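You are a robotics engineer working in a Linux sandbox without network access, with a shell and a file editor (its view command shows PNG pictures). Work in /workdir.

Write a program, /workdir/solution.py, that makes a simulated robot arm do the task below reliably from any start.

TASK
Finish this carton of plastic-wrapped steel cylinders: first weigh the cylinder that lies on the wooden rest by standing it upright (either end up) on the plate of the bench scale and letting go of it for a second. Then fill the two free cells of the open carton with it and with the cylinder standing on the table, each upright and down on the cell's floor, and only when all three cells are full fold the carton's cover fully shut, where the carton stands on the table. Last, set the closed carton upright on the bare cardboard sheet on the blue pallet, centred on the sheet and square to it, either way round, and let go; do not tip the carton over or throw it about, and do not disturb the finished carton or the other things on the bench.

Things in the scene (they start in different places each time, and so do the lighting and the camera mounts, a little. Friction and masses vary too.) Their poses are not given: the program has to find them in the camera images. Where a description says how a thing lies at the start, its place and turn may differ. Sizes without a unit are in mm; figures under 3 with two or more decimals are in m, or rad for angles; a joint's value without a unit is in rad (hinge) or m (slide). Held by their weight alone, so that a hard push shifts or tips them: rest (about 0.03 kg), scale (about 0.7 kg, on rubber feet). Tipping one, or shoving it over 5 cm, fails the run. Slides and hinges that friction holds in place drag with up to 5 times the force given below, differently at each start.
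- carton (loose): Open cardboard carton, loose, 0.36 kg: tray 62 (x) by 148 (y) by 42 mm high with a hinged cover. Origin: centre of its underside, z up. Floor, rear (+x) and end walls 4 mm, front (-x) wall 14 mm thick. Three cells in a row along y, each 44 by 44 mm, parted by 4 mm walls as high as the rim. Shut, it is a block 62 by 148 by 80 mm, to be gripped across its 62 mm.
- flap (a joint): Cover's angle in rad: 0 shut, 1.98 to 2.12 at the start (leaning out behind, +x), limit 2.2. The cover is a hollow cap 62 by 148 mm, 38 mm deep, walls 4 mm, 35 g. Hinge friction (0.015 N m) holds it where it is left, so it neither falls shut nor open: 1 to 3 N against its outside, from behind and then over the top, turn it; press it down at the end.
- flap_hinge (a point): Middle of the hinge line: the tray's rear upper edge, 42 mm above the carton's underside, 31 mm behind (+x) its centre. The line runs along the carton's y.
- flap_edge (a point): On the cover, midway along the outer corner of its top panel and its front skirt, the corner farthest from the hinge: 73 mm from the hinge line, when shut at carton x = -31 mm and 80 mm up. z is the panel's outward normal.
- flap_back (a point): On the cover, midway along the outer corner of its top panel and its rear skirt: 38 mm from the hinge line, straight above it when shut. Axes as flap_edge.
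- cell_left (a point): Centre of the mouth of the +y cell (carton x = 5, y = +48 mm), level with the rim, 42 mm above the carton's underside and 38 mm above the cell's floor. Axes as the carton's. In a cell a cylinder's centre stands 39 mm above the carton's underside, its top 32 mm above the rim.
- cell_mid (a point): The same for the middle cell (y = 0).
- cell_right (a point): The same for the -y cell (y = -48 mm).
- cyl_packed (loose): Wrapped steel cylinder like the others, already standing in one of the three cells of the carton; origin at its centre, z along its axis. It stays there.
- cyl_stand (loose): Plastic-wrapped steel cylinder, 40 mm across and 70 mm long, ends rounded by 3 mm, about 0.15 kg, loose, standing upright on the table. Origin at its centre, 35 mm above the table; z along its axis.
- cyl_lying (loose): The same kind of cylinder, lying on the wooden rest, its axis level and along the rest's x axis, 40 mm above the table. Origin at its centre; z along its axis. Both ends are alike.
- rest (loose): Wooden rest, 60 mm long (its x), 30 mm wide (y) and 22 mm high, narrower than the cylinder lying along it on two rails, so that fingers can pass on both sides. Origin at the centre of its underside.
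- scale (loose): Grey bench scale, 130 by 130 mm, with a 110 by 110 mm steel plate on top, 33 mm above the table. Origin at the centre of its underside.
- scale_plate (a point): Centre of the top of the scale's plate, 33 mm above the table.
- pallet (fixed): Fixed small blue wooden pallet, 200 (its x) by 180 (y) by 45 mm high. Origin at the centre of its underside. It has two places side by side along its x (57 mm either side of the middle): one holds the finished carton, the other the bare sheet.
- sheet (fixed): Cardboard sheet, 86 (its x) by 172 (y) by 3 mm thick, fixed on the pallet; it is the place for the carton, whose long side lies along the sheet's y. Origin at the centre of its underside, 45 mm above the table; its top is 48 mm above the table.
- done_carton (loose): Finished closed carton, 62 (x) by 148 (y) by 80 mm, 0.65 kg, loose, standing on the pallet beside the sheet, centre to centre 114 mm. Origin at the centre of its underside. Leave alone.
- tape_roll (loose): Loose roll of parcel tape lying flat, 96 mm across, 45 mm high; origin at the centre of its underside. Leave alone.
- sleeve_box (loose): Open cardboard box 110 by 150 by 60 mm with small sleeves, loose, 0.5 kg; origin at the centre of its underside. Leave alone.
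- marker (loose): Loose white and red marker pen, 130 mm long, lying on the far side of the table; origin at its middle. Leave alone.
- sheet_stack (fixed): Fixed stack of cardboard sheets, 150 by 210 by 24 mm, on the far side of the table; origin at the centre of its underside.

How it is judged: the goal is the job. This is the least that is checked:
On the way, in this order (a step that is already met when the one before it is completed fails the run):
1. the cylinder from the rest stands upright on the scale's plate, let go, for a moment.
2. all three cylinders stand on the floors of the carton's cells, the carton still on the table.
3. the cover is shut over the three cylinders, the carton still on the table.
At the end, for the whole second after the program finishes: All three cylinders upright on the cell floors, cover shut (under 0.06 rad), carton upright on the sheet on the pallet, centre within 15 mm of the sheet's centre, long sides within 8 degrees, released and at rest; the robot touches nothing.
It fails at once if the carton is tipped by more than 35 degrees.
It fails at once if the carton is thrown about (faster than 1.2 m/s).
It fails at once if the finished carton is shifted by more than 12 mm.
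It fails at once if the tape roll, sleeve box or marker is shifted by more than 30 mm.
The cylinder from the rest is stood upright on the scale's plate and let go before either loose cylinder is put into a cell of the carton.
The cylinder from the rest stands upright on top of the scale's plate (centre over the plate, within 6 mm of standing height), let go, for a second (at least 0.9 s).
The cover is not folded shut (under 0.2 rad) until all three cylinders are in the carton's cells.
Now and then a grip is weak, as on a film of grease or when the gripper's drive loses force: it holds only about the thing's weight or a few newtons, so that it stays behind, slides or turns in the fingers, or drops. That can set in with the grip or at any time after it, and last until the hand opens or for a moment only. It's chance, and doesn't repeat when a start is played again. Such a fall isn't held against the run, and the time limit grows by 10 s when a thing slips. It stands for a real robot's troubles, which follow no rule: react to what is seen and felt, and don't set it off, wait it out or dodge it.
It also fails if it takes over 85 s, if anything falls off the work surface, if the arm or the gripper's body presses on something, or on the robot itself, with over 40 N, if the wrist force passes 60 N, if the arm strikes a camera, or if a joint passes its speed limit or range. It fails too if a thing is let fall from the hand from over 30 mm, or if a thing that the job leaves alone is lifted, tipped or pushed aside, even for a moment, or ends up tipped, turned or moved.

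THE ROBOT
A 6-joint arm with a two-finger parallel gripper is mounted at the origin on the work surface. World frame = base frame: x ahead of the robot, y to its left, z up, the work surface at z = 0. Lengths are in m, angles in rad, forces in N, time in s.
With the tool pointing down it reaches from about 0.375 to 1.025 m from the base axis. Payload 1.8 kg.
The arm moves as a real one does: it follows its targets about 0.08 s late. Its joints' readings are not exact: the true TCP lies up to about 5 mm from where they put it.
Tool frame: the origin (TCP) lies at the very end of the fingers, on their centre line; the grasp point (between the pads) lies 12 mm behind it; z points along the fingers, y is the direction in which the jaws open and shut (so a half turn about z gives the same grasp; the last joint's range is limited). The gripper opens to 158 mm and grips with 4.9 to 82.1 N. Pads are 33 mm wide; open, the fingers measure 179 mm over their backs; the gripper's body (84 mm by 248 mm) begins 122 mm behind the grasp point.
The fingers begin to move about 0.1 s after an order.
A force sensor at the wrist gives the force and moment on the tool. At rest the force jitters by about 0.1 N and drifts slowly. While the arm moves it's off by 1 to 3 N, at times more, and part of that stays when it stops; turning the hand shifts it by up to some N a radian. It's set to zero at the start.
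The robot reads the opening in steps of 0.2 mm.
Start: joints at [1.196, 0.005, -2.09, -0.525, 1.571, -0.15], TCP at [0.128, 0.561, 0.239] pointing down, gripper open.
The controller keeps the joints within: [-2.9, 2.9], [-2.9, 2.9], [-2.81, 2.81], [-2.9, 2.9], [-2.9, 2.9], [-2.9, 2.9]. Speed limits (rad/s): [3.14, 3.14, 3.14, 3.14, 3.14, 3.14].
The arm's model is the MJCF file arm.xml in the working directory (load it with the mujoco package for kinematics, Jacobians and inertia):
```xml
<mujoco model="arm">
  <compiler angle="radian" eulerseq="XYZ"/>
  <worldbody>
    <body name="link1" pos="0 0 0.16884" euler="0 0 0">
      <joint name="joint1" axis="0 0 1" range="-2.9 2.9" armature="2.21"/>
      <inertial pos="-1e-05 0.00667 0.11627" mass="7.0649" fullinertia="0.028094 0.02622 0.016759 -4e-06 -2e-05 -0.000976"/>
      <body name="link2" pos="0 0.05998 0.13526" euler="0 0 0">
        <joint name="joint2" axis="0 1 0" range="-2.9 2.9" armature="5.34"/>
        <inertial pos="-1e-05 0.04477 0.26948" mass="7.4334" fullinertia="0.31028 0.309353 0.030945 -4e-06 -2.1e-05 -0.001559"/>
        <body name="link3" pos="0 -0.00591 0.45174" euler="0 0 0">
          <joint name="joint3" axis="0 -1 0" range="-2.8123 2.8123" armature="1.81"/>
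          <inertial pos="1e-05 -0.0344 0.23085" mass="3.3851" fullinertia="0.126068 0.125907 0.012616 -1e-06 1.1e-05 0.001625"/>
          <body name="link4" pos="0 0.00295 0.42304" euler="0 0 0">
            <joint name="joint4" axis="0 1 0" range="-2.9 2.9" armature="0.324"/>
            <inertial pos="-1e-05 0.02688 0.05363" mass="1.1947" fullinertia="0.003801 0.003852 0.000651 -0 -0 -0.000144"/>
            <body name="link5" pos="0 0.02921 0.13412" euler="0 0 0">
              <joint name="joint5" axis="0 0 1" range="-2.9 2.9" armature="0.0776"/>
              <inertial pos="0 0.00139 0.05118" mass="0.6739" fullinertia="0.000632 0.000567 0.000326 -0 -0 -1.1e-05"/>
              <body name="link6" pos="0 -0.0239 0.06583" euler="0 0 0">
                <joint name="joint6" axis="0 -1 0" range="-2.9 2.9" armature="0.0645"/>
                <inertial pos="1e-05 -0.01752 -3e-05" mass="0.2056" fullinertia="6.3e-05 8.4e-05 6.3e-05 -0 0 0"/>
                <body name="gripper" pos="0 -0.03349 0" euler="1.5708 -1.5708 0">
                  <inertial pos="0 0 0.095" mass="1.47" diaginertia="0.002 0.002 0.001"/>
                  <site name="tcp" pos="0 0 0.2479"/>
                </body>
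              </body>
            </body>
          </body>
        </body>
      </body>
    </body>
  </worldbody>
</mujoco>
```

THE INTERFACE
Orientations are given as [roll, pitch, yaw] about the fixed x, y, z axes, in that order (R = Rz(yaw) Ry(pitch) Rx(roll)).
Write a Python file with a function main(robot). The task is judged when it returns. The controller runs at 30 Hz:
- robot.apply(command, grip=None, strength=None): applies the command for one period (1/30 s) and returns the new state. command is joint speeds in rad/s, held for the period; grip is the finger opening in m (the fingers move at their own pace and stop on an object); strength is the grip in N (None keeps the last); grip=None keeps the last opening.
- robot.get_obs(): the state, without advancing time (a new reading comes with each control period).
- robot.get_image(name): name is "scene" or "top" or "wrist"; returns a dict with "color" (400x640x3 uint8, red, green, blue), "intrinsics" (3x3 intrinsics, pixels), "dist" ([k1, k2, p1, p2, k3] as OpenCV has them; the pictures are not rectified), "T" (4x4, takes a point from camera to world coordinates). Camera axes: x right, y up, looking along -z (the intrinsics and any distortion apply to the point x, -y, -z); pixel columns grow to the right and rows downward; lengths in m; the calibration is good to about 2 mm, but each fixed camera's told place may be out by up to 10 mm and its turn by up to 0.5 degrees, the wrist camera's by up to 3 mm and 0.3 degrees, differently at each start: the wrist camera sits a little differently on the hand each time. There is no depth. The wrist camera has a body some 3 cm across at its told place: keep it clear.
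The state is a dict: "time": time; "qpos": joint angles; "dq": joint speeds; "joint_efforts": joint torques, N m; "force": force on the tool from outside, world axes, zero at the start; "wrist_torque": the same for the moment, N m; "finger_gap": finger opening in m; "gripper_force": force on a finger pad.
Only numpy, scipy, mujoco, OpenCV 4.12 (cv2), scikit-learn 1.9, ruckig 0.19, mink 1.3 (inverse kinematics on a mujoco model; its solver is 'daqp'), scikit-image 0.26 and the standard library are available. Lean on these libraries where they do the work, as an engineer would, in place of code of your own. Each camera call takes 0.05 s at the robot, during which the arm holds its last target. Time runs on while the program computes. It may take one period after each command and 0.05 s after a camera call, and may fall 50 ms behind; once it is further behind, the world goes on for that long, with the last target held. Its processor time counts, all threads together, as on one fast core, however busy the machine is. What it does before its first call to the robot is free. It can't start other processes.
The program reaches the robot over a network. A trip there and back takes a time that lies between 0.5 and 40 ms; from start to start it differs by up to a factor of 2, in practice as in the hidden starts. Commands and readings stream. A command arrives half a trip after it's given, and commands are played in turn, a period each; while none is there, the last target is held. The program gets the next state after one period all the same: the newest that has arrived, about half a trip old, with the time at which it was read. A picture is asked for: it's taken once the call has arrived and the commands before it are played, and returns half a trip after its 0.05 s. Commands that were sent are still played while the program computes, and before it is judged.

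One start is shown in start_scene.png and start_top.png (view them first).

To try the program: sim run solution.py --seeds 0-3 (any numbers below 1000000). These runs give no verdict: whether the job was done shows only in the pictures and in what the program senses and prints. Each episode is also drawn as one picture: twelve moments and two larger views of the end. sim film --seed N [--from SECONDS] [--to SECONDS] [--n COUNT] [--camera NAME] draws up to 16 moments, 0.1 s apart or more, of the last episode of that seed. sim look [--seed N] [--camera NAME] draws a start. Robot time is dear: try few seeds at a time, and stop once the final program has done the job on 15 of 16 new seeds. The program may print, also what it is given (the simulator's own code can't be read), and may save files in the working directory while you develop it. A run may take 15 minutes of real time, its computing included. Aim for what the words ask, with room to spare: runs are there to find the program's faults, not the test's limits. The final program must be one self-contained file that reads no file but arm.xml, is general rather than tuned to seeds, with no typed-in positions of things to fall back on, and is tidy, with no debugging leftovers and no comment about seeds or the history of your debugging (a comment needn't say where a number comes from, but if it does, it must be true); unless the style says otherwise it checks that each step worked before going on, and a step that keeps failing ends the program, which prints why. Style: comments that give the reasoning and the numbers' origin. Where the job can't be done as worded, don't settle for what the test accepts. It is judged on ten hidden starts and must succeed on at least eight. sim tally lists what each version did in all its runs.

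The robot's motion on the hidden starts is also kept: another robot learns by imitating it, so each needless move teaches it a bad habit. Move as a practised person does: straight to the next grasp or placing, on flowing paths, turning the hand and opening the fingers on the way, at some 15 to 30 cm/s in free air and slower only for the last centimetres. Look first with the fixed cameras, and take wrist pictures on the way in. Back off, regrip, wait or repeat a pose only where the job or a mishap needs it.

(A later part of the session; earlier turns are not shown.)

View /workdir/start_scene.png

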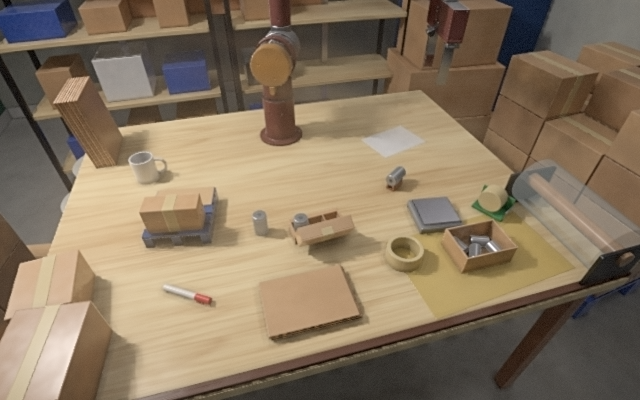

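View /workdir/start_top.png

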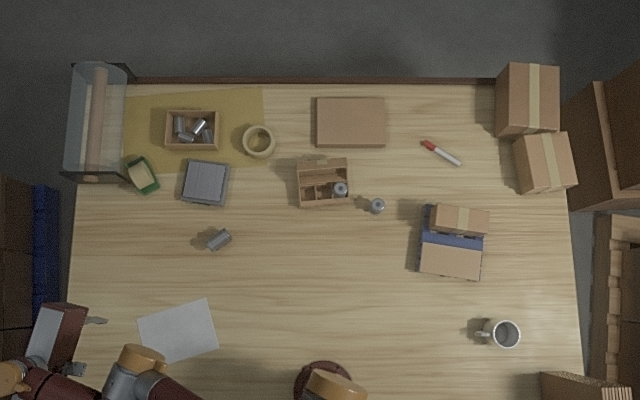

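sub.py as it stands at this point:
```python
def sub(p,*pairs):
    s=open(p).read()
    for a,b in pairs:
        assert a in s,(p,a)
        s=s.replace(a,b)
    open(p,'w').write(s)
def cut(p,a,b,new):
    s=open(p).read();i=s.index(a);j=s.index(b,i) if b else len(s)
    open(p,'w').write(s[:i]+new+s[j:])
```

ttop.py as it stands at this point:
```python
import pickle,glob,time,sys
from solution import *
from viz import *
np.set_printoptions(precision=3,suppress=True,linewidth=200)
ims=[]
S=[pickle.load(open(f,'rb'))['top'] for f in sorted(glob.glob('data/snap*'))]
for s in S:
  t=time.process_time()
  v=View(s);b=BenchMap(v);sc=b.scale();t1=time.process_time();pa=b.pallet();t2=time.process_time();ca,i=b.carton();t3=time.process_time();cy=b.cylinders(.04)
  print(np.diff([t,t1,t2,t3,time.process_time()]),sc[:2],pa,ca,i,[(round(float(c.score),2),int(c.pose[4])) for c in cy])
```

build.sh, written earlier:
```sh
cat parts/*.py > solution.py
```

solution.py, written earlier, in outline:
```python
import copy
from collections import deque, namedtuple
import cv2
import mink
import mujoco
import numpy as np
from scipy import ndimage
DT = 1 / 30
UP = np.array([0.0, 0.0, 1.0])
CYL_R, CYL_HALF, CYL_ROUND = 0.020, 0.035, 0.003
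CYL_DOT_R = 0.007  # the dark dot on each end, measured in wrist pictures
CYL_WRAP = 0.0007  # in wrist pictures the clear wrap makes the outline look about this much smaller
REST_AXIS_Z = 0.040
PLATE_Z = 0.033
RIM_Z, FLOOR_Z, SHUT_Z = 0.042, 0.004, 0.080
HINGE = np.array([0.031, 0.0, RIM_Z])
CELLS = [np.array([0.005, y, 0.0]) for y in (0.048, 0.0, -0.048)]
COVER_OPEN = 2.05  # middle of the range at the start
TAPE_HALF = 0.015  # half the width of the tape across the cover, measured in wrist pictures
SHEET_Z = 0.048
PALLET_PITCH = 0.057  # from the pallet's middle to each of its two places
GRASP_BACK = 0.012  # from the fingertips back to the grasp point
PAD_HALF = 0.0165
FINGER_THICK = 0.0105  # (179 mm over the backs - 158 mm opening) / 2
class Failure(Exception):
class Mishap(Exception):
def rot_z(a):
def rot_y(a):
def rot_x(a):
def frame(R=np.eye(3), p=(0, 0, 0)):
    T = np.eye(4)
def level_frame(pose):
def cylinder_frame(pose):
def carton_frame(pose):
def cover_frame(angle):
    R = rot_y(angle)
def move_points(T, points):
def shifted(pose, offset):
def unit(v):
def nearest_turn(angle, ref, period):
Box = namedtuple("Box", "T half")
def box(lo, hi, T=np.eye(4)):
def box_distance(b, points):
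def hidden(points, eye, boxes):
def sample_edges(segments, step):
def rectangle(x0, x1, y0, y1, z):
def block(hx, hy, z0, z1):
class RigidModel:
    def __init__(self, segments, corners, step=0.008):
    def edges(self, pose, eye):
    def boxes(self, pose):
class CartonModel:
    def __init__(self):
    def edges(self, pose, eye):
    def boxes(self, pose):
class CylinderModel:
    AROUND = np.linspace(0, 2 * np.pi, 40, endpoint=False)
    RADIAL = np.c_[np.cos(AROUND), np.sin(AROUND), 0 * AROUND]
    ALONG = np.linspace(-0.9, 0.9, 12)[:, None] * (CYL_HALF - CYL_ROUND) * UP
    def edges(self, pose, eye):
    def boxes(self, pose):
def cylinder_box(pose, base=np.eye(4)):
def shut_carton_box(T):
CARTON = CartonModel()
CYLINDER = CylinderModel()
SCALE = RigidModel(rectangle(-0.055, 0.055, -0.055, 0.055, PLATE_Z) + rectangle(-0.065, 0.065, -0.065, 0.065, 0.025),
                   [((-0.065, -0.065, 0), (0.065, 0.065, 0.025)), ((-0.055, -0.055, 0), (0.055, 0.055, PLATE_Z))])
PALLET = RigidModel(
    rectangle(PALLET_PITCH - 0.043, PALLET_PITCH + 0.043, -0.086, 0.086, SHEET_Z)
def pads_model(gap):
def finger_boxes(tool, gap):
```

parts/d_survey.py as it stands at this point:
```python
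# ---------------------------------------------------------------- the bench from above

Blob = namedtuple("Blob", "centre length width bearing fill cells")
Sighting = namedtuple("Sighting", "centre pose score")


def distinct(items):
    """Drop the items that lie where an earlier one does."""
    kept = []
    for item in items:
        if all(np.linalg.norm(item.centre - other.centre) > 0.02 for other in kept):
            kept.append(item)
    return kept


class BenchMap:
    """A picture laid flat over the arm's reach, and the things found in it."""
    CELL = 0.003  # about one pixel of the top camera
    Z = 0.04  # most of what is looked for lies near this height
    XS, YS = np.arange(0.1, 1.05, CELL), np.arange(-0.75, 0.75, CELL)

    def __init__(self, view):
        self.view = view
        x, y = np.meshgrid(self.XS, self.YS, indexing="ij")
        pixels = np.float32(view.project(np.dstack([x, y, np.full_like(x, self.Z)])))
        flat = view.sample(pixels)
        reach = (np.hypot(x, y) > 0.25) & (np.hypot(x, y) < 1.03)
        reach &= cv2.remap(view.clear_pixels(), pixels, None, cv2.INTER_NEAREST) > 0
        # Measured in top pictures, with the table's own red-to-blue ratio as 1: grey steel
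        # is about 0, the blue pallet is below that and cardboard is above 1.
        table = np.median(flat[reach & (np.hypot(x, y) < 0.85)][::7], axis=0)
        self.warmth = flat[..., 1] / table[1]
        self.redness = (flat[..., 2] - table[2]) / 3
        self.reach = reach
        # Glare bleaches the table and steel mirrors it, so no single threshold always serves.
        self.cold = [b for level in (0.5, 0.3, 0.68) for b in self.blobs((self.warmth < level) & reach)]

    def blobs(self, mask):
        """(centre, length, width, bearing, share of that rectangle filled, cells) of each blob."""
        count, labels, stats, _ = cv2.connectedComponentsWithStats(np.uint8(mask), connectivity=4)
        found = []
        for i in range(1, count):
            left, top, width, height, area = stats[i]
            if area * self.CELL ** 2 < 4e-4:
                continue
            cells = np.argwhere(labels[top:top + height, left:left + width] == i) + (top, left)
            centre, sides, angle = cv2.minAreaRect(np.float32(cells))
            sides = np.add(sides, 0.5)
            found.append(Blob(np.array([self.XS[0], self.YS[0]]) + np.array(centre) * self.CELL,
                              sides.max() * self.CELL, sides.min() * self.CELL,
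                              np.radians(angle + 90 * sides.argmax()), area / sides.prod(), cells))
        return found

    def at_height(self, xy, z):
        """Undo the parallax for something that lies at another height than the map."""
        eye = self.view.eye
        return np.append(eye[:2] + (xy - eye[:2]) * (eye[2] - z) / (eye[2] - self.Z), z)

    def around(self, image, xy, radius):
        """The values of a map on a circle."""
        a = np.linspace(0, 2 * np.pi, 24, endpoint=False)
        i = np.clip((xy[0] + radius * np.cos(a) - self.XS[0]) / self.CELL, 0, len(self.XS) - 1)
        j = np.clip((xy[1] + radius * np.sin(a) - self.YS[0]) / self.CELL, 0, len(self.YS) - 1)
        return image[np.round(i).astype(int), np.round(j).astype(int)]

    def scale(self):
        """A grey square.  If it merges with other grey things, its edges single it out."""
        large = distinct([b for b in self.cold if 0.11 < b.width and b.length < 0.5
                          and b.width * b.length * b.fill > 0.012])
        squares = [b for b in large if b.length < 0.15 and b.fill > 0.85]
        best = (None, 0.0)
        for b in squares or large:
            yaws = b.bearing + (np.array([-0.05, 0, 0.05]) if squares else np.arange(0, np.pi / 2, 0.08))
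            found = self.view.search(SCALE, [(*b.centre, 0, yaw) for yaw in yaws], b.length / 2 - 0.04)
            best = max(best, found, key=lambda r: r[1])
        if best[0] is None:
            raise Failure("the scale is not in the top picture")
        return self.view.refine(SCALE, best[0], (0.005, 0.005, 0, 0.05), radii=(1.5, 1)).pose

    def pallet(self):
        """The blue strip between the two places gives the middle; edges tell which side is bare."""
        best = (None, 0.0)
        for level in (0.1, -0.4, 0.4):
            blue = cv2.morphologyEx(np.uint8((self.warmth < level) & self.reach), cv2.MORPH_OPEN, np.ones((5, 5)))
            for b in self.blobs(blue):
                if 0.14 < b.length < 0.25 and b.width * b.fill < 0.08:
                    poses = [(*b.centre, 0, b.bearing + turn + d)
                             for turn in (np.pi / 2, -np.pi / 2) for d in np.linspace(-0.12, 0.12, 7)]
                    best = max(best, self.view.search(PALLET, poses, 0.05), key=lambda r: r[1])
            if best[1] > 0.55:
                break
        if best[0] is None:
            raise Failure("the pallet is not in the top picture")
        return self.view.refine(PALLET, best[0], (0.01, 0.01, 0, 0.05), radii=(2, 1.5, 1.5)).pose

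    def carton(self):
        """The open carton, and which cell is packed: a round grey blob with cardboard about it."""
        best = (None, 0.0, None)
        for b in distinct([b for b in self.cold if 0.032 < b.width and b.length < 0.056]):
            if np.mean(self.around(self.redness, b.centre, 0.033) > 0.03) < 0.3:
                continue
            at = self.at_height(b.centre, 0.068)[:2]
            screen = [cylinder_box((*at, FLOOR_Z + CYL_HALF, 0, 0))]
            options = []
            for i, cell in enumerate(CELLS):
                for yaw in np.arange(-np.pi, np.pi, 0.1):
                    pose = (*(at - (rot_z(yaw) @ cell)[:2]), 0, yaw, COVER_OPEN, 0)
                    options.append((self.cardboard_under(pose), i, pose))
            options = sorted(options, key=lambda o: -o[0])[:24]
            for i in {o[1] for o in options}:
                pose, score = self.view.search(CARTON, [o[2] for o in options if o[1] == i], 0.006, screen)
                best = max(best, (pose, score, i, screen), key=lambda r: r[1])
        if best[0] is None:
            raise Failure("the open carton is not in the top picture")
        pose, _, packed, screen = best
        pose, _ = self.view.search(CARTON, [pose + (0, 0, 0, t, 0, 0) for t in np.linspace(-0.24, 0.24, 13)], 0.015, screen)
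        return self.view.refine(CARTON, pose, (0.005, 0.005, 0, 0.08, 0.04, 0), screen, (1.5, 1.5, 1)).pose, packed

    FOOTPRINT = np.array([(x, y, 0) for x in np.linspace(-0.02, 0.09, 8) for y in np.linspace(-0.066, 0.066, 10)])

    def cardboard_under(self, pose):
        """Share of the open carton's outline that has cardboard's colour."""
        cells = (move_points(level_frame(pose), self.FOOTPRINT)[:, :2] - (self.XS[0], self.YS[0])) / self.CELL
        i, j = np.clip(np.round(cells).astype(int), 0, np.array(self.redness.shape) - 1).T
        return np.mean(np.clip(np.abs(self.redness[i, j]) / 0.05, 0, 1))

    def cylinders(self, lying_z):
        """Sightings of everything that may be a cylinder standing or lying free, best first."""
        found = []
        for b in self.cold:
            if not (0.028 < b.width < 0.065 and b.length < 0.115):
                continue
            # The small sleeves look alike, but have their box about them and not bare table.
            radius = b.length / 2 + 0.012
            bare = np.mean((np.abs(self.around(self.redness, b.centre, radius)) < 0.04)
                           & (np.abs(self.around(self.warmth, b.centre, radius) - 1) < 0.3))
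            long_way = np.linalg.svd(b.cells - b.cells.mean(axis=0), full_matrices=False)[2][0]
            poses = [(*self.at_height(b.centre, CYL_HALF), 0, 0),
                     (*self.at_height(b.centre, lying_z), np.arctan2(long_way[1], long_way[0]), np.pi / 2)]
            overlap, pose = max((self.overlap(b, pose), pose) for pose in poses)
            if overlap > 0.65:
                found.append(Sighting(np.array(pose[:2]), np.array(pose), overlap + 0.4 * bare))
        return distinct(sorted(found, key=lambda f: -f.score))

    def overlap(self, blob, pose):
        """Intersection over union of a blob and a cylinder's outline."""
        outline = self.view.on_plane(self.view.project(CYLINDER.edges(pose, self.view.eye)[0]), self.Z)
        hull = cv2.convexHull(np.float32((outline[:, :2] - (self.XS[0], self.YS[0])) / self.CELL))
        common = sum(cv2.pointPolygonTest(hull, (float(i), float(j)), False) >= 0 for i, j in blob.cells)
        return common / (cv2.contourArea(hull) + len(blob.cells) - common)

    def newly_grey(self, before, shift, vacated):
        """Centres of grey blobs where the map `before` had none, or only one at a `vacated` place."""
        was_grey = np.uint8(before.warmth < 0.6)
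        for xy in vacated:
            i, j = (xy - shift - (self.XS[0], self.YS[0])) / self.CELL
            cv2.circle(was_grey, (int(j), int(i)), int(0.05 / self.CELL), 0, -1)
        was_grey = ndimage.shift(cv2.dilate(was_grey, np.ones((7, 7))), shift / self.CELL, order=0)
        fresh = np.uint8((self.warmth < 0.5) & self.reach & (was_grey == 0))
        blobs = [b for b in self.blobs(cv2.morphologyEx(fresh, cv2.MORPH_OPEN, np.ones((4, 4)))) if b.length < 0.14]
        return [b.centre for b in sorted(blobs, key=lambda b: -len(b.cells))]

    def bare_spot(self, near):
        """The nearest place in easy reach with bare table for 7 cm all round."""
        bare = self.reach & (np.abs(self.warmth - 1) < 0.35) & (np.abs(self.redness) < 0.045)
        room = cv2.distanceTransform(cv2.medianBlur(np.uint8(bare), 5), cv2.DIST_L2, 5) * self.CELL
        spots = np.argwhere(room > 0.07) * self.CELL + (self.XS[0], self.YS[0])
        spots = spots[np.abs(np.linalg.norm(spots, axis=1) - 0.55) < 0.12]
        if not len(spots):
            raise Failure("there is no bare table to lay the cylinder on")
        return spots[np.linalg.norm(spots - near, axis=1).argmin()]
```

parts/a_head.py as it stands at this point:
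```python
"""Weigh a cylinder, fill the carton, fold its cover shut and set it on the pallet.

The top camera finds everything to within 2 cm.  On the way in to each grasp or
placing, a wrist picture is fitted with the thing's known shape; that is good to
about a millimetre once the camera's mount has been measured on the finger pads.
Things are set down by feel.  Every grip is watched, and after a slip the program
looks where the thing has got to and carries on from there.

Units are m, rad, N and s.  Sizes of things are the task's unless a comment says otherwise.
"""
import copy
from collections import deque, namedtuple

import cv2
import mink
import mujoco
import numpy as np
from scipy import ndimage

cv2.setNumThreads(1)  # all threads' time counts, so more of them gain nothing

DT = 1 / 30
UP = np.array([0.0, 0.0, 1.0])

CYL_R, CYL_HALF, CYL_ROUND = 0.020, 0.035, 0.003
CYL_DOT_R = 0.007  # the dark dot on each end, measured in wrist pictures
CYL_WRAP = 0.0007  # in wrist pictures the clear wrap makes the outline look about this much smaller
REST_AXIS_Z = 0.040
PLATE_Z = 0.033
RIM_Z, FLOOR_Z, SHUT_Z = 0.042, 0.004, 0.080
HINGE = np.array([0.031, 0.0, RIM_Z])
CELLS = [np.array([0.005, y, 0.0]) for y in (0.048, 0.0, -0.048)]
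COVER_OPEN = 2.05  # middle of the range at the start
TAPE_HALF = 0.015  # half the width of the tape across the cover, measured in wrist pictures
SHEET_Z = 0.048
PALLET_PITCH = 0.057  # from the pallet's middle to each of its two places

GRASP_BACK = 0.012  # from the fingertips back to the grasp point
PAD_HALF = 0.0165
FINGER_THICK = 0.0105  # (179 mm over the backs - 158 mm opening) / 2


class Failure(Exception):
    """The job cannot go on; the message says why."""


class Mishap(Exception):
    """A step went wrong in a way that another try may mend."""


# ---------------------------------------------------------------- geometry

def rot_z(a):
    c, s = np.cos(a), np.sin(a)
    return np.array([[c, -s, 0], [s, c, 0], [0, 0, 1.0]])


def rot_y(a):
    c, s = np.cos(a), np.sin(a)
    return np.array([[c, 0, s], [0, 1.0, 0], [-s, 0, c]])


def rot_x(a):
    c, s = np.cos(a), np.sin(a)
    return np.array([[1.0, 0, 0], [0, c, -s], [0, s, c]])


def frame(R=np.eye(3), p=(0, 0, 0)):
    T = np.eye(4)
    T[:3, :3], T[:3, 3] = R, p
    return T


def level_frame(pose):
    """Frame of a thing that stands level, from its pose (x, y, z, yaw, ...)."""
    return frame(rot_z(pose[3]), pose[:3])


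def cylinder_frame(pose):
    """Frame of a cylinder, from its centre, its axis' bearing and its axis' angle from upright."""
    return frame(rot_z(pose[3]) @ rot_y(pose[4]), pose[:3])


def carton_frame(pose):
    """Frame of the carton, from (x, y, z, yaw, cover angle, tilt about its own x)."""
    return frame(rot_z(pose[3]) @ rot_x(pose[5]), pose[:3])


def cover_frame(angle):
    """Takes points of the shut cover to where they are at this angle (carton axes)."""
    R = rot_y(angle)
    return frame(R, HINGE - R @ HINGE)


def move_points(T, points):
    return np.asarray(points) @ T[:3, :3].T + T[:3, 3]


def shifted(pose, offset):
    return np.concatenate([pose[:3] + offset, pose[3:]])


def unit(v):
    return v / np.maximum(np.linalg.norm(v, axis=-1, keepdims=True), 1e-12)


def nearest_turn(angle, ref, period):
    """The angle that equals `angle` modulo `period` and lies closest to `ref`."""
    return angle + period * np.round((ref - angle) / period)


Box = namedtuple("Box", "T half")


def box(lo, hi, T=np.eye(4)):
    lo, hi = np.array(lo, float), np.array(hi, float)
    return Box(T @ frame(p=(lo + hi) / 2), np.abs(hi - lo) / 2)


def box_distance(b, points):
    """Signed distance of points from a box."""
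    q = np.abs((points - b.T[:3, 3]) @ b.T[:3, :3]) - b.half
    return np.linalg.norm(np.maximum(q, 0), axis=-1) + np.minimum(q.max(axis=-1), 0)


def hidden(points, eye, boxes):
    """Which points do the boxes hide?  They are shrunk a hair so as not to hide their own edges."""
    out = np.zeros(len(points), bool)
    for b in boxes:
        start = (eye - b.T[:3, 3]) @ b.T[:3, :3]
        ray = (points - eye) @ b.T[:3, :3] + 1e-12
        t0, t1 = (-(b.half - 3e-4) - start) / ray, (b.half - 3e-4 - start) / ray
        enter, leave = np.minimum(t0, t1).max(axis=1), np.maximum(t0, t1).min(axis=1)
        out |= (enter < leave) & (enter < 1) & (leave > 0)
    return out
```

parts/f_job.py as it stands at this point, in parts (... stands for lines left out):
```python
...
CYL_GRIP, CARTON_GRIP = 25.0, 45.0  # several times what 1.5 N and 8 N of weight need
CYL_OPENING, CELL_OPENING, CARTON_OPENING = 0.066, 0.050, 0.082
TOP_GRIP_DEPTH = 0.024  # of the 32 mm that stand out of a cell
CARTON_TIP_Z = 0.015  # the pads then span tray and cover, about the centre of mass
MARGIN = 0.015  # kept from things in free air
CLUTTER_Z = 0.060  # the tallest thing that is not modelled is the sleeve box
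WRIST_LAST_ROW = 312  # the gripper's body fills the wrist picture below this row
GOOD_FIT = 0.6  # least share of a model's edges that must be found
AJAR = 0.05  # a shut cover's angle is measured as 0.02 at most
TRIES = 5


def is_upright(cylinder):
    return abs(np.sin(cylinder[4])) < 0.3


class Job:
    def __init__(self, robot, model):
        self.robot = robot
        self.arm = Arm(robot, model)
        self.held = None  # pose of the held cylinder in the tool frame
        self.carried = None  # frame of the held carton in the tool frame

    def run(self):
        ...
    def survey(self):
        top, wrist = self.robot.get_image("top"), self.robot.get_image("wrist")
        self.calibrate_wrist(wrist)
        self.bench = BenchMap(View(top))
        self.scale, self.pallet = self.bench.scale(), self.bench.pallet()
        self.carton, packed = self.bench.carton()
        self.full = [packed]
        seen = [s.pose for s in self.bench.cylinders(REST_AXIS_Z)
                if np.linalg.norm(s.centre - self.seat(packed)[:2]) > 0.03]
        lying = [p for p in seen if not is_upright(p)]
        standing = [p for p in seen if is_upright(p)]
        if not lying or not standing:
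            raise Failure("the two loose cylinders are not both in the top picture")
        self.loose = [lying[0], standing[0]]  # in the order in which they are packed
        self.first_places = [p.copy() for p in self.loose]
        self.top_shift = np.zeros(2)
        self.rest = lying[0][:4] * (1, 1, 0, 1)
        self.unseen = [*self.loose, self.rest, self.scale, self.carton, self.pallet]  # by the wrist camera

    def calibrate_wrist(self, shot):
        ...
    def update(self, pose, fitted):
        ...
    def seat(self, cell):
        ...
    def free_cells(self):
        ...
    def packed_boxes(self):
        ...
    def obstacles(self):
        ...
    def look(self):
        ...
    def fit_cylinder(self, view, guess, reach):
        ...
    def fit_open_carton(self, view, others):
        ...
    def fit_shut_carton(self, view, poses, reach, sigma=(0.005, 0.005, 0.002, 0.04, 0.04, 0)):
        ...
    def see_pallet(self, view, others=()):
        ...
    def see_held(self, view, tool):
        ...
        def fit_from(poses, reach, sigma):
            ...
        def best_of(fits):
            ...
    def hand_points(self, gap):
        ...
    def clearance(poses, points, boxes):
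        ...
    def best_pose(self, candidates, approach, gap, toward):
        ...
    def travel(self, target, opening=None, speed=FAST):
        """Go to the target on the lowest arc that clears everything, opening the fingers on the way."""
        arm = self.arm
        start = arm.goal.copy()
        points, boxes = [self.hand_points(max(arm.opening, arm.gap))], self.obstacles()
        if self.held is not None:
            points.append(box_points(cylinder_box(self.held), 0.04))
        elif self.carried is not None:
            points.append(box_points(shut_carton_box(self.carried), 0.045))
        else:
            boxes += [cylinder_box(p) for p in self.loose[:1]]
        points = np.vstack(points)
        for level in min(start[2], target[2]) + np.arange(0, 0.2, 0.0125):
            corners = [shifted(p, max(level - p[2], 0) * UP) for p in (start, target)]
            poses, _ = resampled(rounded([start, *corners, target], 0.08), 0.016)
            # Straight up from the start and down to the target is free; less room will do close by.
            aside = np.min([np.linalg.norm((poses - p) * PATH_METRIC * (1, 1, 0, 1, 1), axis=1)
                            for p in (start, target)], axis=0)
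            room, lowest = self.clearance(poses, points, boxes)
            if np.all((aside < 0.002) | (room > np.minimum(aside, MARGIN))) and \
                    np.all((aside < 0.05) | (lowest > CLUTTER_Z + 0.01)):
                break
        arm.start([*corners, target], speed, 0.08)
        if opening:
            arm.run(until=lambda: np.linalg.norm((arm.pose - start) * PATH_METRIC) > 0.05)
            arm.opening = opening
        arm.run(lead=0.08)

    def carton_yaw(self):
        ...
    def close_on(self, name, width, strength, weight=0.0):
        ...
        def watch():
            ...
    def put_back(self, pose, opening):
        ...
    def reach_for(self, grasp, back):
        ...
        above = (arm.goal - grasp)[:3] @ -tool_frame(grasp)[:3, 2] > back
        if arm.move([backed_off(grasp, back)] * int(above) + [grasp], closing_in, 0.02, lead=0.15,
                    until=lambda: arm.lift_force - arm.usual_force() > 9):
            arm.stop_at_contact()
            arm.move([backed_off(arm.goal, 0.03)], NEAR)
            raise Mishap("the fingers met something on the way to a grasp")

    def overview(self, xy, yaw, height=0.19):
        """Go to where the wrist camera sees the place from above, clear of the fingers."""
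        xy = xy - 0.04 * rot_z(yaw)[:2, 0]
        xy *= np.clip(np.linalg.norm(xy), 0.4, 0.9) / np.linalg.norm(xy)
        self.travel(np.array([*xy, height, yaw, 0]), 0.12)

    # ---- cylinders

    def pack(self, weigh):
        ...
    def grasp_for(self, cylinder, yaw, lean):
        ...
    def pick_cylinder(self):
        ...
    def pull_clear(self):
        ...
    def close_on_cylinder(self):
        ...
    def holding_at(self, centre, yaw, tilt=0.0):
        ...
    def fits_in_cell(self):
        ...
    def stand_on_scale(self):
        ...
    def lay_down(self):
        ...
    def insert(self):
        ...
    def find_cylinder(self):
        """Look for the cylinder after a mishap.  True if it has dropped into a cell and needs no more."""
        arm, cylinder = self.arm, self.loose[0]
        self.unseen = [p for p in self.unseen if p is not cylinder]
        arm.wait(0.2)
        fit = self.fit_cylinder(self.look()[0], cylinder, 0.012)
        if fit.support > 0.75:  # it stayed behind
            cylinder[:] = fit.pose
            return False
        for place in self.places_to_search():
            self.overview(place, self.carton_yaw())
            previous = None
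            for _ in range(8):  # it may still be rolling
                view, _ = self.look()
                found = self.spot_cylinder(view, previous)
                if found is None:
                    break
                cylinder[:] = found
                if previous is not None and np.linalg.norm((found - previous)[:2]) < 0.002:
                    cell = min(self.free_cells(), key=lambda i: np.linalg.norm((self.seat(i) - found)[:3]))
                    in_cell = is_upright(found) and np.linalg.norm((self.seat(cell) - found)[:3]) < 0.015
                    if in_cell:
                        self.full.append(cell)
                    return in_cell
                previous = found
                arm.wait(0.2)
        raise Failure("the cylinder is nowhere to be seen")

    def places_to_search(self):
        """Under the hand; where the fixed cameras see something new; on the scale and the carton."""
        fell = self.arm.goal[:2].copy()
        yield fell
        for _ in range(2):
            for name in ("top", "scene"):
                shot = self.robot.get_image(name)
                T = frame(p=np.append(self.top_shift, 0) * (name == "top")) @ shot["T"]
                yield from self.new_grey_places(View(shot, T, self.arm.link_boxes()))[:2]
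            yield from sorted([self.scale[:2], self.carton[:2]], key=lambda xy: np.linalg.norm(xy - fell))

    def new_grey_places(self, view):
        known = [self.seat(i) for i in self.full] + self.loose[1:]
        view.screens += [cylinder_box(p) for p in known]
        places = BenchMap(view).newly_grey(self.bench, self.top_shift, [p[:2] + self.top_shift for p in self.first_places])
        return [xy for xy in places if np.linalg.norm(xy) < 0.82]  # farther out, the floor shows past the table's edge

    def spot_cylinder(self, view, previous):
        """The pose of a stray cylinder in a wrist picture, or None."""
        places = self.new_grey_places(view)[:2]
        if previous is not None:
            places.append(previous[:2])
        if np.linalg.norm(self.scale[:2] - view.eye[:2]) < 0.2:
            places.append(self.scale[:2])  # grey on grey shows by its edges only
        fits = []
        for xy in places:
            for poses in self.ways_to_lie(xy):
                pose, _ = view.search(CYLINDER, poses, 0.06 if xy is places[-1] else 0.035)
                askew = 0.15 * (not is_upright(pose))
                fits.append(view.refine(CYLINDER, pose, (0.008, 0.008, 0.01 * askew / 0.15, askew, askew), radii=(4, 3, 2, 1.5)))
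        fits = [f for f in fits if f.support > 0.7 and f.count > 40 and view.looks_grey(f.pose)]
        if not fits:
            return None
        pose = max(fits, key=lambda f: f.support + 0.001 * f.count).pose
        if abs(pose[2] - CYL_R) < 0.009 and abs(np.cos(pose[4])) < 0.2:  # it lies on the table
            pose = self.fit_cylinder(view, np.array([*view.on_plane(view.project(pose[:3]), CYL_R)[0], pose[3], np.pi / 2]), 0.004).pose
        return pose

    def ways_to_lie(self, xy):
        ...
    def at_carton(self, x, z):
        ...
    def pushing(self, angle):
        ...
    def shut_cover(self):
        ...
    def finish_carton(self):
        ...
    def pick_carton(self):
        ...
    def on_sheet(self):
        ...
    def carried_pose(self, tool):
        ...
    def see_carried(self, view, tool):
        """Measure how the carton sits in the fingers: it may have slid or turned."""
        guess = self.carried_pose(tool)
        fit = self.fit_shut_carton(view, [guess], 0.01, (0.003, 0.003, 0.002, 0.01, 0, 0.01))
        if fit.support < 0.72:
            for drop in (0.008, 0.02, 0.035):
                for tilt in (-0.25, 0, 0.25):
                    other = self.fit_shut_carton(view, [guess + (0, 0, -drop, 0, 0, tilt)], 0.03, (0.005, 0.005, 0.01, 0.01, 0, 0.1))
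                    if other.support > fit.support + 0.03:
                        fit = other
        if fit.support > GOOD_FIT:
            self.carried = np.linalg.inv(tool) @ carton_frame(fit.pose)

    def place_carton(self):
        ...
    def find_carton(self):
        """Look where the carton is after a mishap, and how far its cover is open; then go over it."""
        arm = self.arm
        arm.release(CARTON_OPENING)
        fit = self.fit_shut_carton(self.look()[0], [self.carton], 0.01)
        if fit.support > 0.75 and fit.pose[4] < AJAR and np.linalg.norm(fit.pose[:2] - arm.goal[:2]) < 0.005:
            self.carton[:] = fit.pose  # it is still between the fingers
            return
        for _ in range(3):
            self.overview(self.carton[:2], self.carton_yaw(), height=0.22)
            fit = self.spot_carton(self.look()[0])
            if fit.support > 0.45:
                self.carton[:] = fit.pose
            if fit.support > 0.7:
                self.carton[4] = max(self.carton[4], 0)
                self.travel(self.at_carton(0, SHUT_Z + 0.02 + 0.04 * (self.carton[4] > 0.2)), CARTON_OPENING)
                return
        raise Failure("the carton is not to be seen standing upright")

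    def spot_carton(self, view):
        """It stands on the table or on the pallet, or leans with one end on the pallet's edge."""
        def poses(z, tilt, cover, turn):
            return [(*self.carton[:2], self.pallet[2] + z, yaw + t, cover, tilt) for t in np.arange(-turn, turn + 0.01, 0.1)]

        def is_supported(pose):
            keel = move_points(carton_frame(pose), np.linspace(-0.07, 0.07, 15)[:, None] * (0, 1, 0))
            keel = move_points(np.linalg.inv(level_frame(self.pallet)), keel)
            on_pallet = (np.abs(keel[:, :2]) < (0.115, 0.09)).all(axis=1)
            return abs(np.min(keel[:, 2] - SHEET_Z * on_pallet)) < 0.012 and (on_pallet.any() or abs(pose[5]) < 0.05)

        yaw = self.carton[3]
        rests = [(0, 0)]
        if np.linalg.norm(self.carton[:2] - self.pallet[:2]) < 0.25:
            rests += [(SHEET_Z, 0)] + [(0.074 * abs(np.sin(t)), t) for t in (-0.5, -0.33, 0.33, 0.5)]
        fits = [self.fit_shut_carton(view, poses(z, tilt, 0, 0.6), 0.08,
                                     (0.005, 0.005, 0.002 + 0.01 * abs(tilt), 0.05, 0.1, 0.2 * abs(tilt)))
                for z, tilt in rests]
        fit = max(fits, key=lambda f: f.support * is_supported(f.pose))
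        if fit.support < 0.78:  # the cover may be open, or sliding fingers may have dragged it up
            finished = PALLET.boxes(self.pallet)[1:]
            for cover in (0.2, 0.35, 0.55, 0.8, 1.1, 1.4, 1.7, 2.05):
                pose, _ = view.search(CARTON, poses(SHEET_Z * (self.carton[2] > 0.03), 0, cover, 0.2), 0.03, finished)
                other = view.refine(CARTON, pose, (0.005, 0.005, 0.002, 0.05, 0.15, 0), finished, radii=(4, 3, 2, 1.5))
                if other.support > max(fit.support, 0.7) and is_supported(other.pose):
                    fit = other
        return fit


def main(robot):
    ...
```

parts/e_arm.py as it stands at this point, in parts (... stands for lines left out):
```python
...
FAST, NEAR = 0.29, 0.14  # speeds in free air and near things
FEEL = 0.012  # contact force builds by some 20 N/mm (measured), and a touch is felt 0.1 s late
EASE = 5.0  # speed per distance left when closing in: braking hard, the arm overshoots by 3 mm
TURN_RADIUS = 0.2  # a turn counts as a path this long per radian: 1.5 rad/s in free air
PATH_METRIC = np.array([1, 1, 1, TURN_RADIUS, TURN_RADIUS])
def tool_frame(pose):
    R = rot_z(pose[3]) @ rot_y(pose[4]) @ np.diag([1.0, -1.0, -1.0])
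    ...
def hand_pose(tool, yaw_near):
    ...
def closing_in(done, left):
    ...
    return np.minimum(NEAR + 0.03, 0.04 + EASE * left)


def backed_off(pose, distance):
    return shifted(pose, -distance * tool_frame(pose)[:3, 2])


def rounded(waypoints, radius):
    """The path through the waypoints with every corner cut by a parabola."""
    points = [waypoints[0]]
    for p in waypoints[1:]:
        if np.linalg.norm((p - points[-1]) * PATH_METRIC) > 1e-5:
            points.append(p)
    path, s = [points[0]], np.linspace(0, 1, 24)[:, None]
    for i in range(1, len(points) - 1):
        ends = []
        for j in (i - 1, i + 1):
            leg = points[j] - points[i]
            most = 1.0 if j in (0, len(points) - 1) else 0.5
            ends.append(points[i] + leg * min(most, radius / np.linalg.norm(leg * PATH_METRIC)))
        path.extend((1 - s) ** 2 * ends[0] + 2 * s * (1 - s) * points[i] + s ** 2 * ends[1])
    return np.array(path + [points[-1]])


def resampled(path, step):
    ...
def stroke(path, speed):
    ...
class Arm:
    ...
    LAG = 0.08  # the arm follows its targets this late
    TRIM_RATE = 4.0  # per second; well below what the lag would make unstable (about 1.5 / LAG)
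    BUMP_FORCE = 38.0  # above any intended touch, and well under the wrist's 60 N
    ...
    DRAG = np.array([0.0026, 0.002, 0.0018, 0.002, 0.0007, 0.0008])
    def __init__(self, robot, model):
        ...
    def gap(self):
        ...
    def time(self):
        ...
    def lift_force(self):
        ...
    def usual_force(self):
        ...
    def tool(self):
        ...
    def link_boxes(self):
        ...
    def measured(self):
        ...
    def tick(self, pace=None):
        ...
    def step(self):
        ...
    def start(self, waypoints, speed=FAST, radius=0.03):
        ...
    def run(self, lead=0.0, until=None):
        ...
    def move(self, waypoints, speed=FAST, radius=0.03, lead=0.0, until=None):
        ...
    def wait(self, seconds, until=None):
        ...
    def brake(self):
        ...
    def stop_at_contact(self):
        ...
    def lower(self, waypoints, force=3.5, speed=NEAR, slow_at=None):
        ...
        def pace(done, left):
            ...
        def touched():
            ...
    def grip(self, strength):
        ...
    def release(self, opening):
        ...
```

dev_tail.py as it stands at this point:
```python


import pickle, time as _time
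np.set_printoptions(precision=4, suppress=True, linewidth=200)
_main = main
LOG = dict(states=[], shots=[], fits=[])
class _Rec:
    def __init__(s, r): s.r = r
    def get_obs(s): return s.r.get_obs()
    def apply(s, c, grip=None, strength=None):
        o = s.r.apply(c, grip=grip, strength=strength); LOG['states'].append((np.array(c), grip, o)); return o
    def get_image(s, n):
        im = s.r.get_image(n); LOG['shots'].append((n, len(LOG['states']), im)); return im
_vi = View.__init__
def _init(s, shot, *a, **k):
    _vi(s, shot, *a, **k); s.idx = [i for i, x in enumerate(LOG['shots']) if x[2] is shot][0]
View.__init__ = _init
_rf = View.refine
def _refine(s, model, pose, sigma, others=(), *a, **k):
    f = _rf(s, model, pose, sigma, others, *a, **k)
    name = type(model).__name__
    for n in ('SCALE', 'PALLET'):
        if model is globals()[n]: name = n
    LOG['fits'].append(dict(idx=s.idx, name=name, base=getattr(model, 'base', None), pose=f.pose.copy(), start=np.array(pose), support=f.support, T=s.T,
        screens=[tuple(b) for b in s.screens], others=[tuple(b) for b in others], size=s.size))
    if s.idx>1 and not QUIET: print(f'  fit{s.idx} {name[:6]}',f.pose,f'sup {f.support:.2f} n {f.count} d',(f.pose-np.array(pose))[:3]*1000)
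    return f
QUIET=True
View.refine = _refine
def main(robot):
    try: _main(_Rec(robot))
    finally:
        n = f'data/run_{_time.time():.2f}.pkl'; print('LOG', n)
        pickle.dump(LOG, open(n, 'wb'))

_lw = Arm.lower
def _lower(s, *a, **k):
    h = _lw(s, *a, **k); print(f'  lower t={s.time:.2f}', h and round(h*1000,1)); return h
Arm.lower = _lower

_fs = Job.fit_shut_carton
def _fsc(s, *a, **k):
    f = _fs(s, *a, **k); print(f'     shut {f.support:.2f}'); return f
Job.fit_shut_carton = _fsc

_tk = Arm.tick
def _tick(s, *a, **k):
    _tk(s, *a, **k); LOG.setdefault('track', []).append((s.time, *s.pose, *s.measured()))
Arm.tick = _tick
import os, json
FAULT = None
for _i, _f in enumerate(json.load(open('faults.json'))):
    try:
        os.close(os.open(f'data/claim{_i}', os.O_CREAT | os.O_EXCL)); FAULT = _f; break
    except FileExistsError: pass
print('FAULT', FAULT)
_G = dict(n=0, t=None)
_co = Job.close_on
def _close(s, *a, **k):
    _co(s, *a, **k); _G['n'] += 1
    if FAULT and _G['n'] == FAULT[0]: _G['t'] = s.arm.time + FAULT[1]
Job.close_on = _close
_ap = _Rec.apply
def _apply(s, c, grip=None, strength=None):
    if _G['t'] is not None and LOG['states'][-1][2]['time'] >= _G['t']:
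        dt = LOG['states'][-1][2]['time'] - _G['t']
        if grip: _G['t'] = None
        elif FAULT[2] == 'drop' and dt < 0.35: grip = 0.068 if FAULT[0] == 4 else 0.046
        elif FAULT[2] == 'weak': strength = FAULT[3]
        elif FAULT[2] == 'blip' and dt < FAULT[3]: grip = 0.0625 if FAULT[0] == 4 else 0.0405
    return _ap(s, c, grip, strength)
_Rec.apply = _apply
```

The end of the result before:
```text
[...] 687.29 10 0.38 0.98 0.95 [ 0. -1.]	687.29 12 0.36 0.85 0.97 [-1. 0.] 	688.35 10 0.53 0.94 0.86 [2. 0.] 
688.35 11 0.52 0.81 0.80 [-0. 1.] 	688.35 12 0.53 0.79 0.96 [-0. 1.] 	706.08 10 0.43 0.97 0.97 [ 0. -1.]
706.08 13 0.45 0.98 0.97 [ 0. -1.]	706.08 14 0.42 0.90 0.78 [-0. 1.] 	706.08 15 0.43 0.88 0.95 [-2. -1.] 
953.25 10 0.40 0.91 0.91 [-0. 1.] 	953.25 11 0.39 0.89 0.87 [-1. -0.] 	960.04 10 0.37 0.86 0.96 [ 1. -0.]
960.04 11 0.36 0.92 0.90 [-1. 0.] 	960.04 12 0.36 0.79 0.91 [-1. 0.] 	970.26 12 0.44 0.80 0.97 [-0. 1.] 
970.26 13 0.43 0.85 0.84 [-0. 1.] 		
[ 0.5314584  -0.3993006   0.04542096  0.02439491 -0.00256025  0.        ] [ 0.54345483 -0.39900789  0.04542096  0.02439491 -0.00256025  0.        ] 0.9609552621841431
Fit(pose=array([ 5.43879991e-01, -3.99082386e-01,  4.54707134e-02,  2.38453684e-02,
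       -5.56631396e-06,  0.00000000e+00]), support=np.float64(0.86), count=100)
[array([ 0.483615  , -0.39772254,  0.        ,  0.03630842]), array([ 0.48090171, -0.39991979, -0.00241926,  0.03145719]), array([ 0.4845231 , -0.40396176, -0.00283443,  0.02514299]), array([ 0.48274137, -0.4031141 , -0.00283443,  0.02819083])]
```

```bash
cd /workdir && python - <<'E'
from sub import sub,cut
sub('parts/d_survey.py',
("XS, YS = np.arange(0.1, 1.05, CELL), np.arange(-0.75, 0.75, CELL)","XS, YS = np.arange(-0.2, 1.05, CELL), np.arange(-0.75, 0.75, CELL)"),
("""        self.reach = reach
        # Glare bleaches the table and steel mirrors it, so no single threshold always serves.
        self.cold = [b for level in (0.5, 0.3, 0.68) for b in self.blobs((self.warmth < level) & reach)]
""","""        self.reach = reach
        self.ahead = reach & (x > 0.1)  # the job is laid out in front of the robot

    @cached_property
    def cold(self):
        \"\"\"Grey blobs.  Glare bleaches the table and steel mirrors it, so no single threshold always serves.\"\"\"
        return [b for level in (0.5, 0.3, 0.68) for b in self.blobs((self.warmth < level) & self.ahead)]
"""),
("table = np.median(flat[reach & (np.hypot(x, y) < 0.85)][::7], axis=0)","table = np.median(flat[reach & (np.hypot(x, y) < 0.85)][::9], axis=0)"),
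("np.uint8((self.warmth < level) & self.reach), cv2.MORPH_OPEN","np.uint8((self.warmth < level) & self.ahead), cv2.MORPH_OPEN"),
("bare = self.reach & (np","bare = self.ahead & (np"),
('''    def newly_grey(self, before, shift, vacated):
        """Centres of grey blobs where the map `before` had none, or only one at a `vacated` place."""
        was_grey = np.uint8(before.warmth < 0.6)
        for xy in vacated:
            i, j = (xy - shift - (self.XS[0], self.YS[0])) / self.CELL
''','''    def newly_grey(self, before, vacated, shift=np.zeros(2)):
        """Centres of grey blobs where the map `before` had none, or only one at a `vacated` place.

        shift takes places on that map to this one.
        """
        was_grey = np.uint8(before.warmth < 0.6)
        for xy in vacated:
            i, j = (xy - (self.XS[0], self.YS[0])) / self.CELL
'''),
("""        return [b.centre for b in sorted(blobs, key=lambda b: -len(b.cells))]
""","""        blobs = [b for b in blobs if np.linalg.norm(b.centre) < 0.82]  # farther out lies the grey floor
        return [b.centre for b in sorted(blobs, key=lambda b: -len(b.cells))[:2]]
"""))
sub('parts/a_head.py',("from collections import deque, namedtuple\n","from collections import deque, namedtuple\nfrom functools import cached_property\n"))
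sub('parts/f_job.py',
("""        top, wrist = self.robot.get_image("top"), self.robot.get_image("wrist")
        self.calibrate_wrist(wrist)
        self.bench = BenchMap(View(top))
""","""        # The scene picture is only kept to tell, after a drop, what has changed.
        self.first_shots = {name: self.robot.get_image(name) for name in ("top", "scene")}
        self.calibrate_wrist(self.robot.get_image("wrist"))
        self.bench = BenchMap(View(self.first_shots["top"]))
"""),
("self.first_places = [p.copy() for p in self.loose]","self.first_places = [p[:2].copy() for p in self.loose]"),
("""        places = self.new_grey_places(view)[:2]
""","""        view.screens += self.known_cylinders(0.0)
        places = BenchMap(view).newly_grey(self.bench, self.first_places, self.top_shift)
"""),
("""    def overview(self, xy, yaw, height=0.19):
        \"\"\"Go to where the wrist camera sees the place from above, clear of the fingers.\"\"\"
""","""    def overview(self, xy, height=0.19):
        \"\"\"Go to where the wrist camera sees the place from above, clear of the fingers.\"\"\"
        yaw = np.clip(self.carton_yaw(), *(np.arctan2(xy[1], xy[0]) + np.array([-2.4, 2.1])))  # the last joint's range
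"""),
("self.overview(place, self.carton_yaw())","self.overview(place)"),
("self.overview(self.carton[:2], self.carton_yaw(), height=0.22)","self.overview(self.carton[:2], height=0.22)"),
("""            corners = [shifted(p, max(level - p[2], 0) * UP) for p in (start, target)]
            poses, _""","""            corners = round_the_base(*(shifted(p, max(level - p[2], 0) * UP) for p in (start, target)))
            poses, _"""),
("        if fit.support < 0.72:\n            for drop","        if fit.support < 0.76:\n            for drop"),
("        if fit.support < 0.78:  # the cover","        if fit.support < 0.8:  # the cover"),
)
cut('parts/f_job.py',"    def places_to_search(self):","    def spot_cylinder(",'''    def places_to_search(self):
        """Under the hand; where the fixed cameras see something new; on the scale and the carton.

        The arm hides part of the bench, so the fixed cameras are asked again each time it has moved.
        """
        fell = self.arm.goal[:2].copy()
        first_maps = {"top": self.bench, "scene": BenchMap(View(self.first_shots["scene"]))}
        visited = []
        for place in [fell, *sorted([self.scale[:2], self.carton[:2]], key=lambda xy: np.linalg.norm(xy - fell))]:
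            if not is_among(place, visited, 0.05):
                visited.append(place)
                yield place
                for new in self.settled_places(first_maps):
                    if not is_among(new, visited, 0.05):
                        visited.append(new)
                        yield new

    def settled_places(self, first_maps):
        """Where the fixed cameras see grey that was not there at the start, once it has stopped rolling."""
        screens, places = self.arm.link_boxes() + self.known_cylinders(0.02), []
        for _ in range(10):
            previous, places = places, []
            for name, first in first_maps.items():
                places += BenchMap(View(self.robot.get_image(name), screens=screens)).newly_grey(first, self.first_places)
            if all(is_among(xy, previous, 0.008) for xy in places):
                break
            self.arm.wait(0.2)
        return places

    def known_cylinders(self, margin):
        boxes = self.packed_boxes() + [cylinder_box(p) for p in self.loose[1:]]
        return [Box(b.T, b.half + margin) for b in boxes]

''')
sub('parts/f_job.py',("""class Job:
""",'''def is_among(xy, places, within):
    return any(np.linalg.norm(xy - other) < within for other in places)


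class Job:
'''))
sub('parts/e_arm.py',("def rounded(waypoints, radius):",'''def round_the_base(a, b):
    """Waypoints from a to b, bent outwards if the line would pass closer to the base than the hand can."""
    leg = (b - a)[:2]
    share = -a[:2] @ leg / (leg @ leg + 1e-9)
    nearest = a + share * (b - a)
    if not 0.15 < share < 0.85 or np.linalg.norm(nearest[:2]) > 0.37:
        return [a, b]
    return [a, np.append(0.43 * unit(nearest[:2]), nearest[2:]), b]


def rounded(waypoints, radius):'''))
E
grep -n "shots'\]\[" tmock.py; sed -i "s/x\[2\] is shot\]\[0\]/x[2] is shot][0]/" dev_tail.py; sh build.sh; python ttop.py | tail -22; cat > t2.py <<'E'
import pickle,time
from solution import *
L=pickle.load(open('data/run_1799218940.79.pkl','rb'))
model=mujoco.MjModel.from_xml_path('arm.xml')
class R:
    def get_obs(s): return s.o
r=R()
first=BenchMap(View(L['shots'][0][2]))
vac=[s.pose[:2] for s in first.cylinders(REST_AXIS_Z)][:3]; print(vac)
for k,(n,i,s) in enumerate(L['shots']):
    if n=='top' and k:
        r.o=L['states'][i-1][2]; a=Arm(r,model); t=time.process_time()
        print(k,BenchMap(View(s,screens=a.link_boxes())).newly_grey(first,vac),time.process_time()-t)
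    if n=='wrist' and k>3: print(k,'w',BenchMap(View(s,last_row=312)).newly_grey(first,vac))
E
python t2.py
```

```text
15:        return L['shots'][s.k if n=='wrist' else 0][2]
[0.182 0.069 0.398 0.038] [0.386 0.193] [ 0.582 -0.377  0.     3.331] [ 0.53  -0.017  0.    -0.237  2.072  0.   ] 2 [(1.33, 1), (1.22, 0), (0.94, 0)]
[0.084 0.061 0.129 0.036] [0.587 0.393] [ 0.429 -0.299  0.    -0.087] [0.52  0.04  0.    0.167 2.023 0.   ] 2 [(1.32, 1), (1.32, 0), (0.89, 0)]
[0.081 0.055 0.257 0.07 ] [0.359 0.315] [ 0.432 -0.322  0.     3.305] [ 0.545  0.016  0.    -0.062  1.98   0.   ] 2 [(1.29, 1), (1.27, 0), (1.02, 0), (0.7, 1)]
[0.145 0.07  0.262 0.037] [0.391 0.215] [ 0.619 -0.362  0.     3.213] [ 0.483  0.028  0.    -0.13   2.052  0.   ] 2 [(1.25, 1), (1.22, 0), (0.9, 0)]
[0.077 0.036 0.136 0.052] [0.594 0.302] [ 0.428 -0.306  0.     0.178] [ 0.495  0.033  0.    -0.028  2.068  0.   ] 2 [(1.31, 1), (1.28, 0), (0.99, 0)]
[0.121 0.06  0.205 0.058] [0.406 0.319] [ 0.418 -0.389  0.     0.106] [ 0.577 -0.05   0.     0.005  2.005  0.   ] 2 [(1.3, 1), (1.29, 0), (0.99, 0)]
[0.153 0.077 0.133 0.041] [0.319 0.348] [ 0.542 -0.276  0.     3.296] [0.429 0.012 0.    0.079 2.069 0.   ] 2 [(1.31, 1), (1.27, 0), (1.08, 0)]
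[0.104 0.054 0.131 0.041] [0.524 0.189] [ 0.42  -0.27   0.     3.316] [ 0.516  0.006  0.    -0.111  2.011  0.   ] 2 [(1.3, 1), (1.26, 0), (1.07, 0)]
[0.179 0.061 0.175 0.038] [0.294 0.327] [ 0.537 -0.368  0.     3.098] [ 0.467  0.051  0.    -0.03   2.046  0.   ] 2 [(1.32, 1), (1.29, 0), (0.98, 0)]
[0.079 0.034 0.128 0.036] [0.451 0.152] [ 0.482 -0.24   0.     0.011] [0.588 0.08  0.    0.04  2.055 0.   ] 2 [(1.24, 0), (1.18, 1), (0.78, 0)]
[0.083 0.035 0.124 0.044] [0.637 0.259] [ 0.511 -0.384  0.     3.195] [ 0.466  0.115  0.    -0.095  2.026  0.   ] 2 [(1.35, 0), (1.32, 1), (1.05, 0)]
[0.089 0.036 0.129 0.033] [0.502 0.341] [ 0.388 -0.386  0.     0.12 ] [ 0.567  0.004  0.    -0.27   2.047  0.   ] 2 [(1.31, 1), (1.29, 0), (0.97, 0), (0.69, 0)]
[0.076 0.038 0.136 0.035] [0.641 0.335] [ 0.582 -0.289  0.     0.137] [ 0.53   0.088  0.    -0.112  2.006  0.   ] 2 [(1.32, 1), (1.27, 0), (0.95, 0)]
[0.079 0.036 0.126 0.036] [0.578 0.219] [ 0.494 -0.366  0.     0.033] [ 0.543  0.046  0.    -0.267  2.003  0.   ] 2 [(1.31, 1), (1.29, 0), (1.04, 0)]
[0.081 0.035 0.132 0.036] [0.546 0.237] [ 0.484 -0.398  0.     0.036] [ 0.485 -0.01   0.    -0.343  2.047  0.   ] 2 [(1.32, 1), (1.25, 0), (1.08, 0)]
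[0.079 0.044 0.155 0.058] [0.628 0.347] [ 0.615 -0.356  0.     3.298] [0.535 0.152 0.    0.468 2.048 0.   ] 2 [(1.33, 1), (1.32, 0), (0.96, 0)]
[0.115 0.102 0.226 0.077] [0.493 0.324] [ 0.509 -0.383  0.    -0.041] [ 0.479 -0.044  0.    -0.19   2.037  0.   ] 2 [(1.33, 1), (1.26, 0), (0.99, 1), (0.93, 0)]
[0.122 0.057 0.247 0.067] [0.501 0.348] [ 0.56  -0.26   0.     3.025] [0.484 0.064 0.    0.016 2.015 0.   ] 2 [(1.31, 0), (1.3, 1), (0.89, 0)]
[0.145 0.067 0.256 0.058] [0.449 0.407] [ 0.498 -0.203  0.     3.172] [0.513 0.109 0.    0.243 2.043 0.   ] 2 [(1.34, 0), (1.23, 1), (1.1, 0)]
[0.141 0.07  0.259 0.075] [0.449 0.327] [ 0.462 -0.406  0.     0.191] [ 0.512 -0.047  0.    -0.364  2.004  0.   ] 2 [(1.27, 0), (1.24, 1), (0.94, 0)]
[array([0.46271161, 0.33594223]), array([ 0.43658593, -0.12201249]), array([0.56604068, 0.11281241])]
4 w [array([0.2832525 , 0.35447525])]
5 [array([ 0.439 , -0.1185]), array([0.568 , 0.1155])] 0.10469506600000011
6 w [array([0.085, 0.489])]
8 w [array([ 0.5035, -0.3765]), array([ 0.514 , -0.4485])]
9 w [array([ 0.5035, -0.375 ]), array([ 0.5155, -0.4485])]
10 w [array([ 0.5515, -0.4665]), array([ 0.508, -0.405])]
11 w [array([0.2845, 0.3495])]
12 w [array([0.565, 0.105])]
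13 [array([ 0.439 , -0.1185]), array([0.08799998, 0.48600009])] 0.06773461800000025
15 w [array([ 0.5035, -0.3765]), array([ 0.5155, -0.4485])]
16 w [array([ 0.5035, -0.3765]), array([ 0.5155, -0.4485])]
17 w [array([0.0925, 0.4845])]
18 w [array([0.2845, 0.351 ])]
19 w [array([0.565 , 0.1065])]
```

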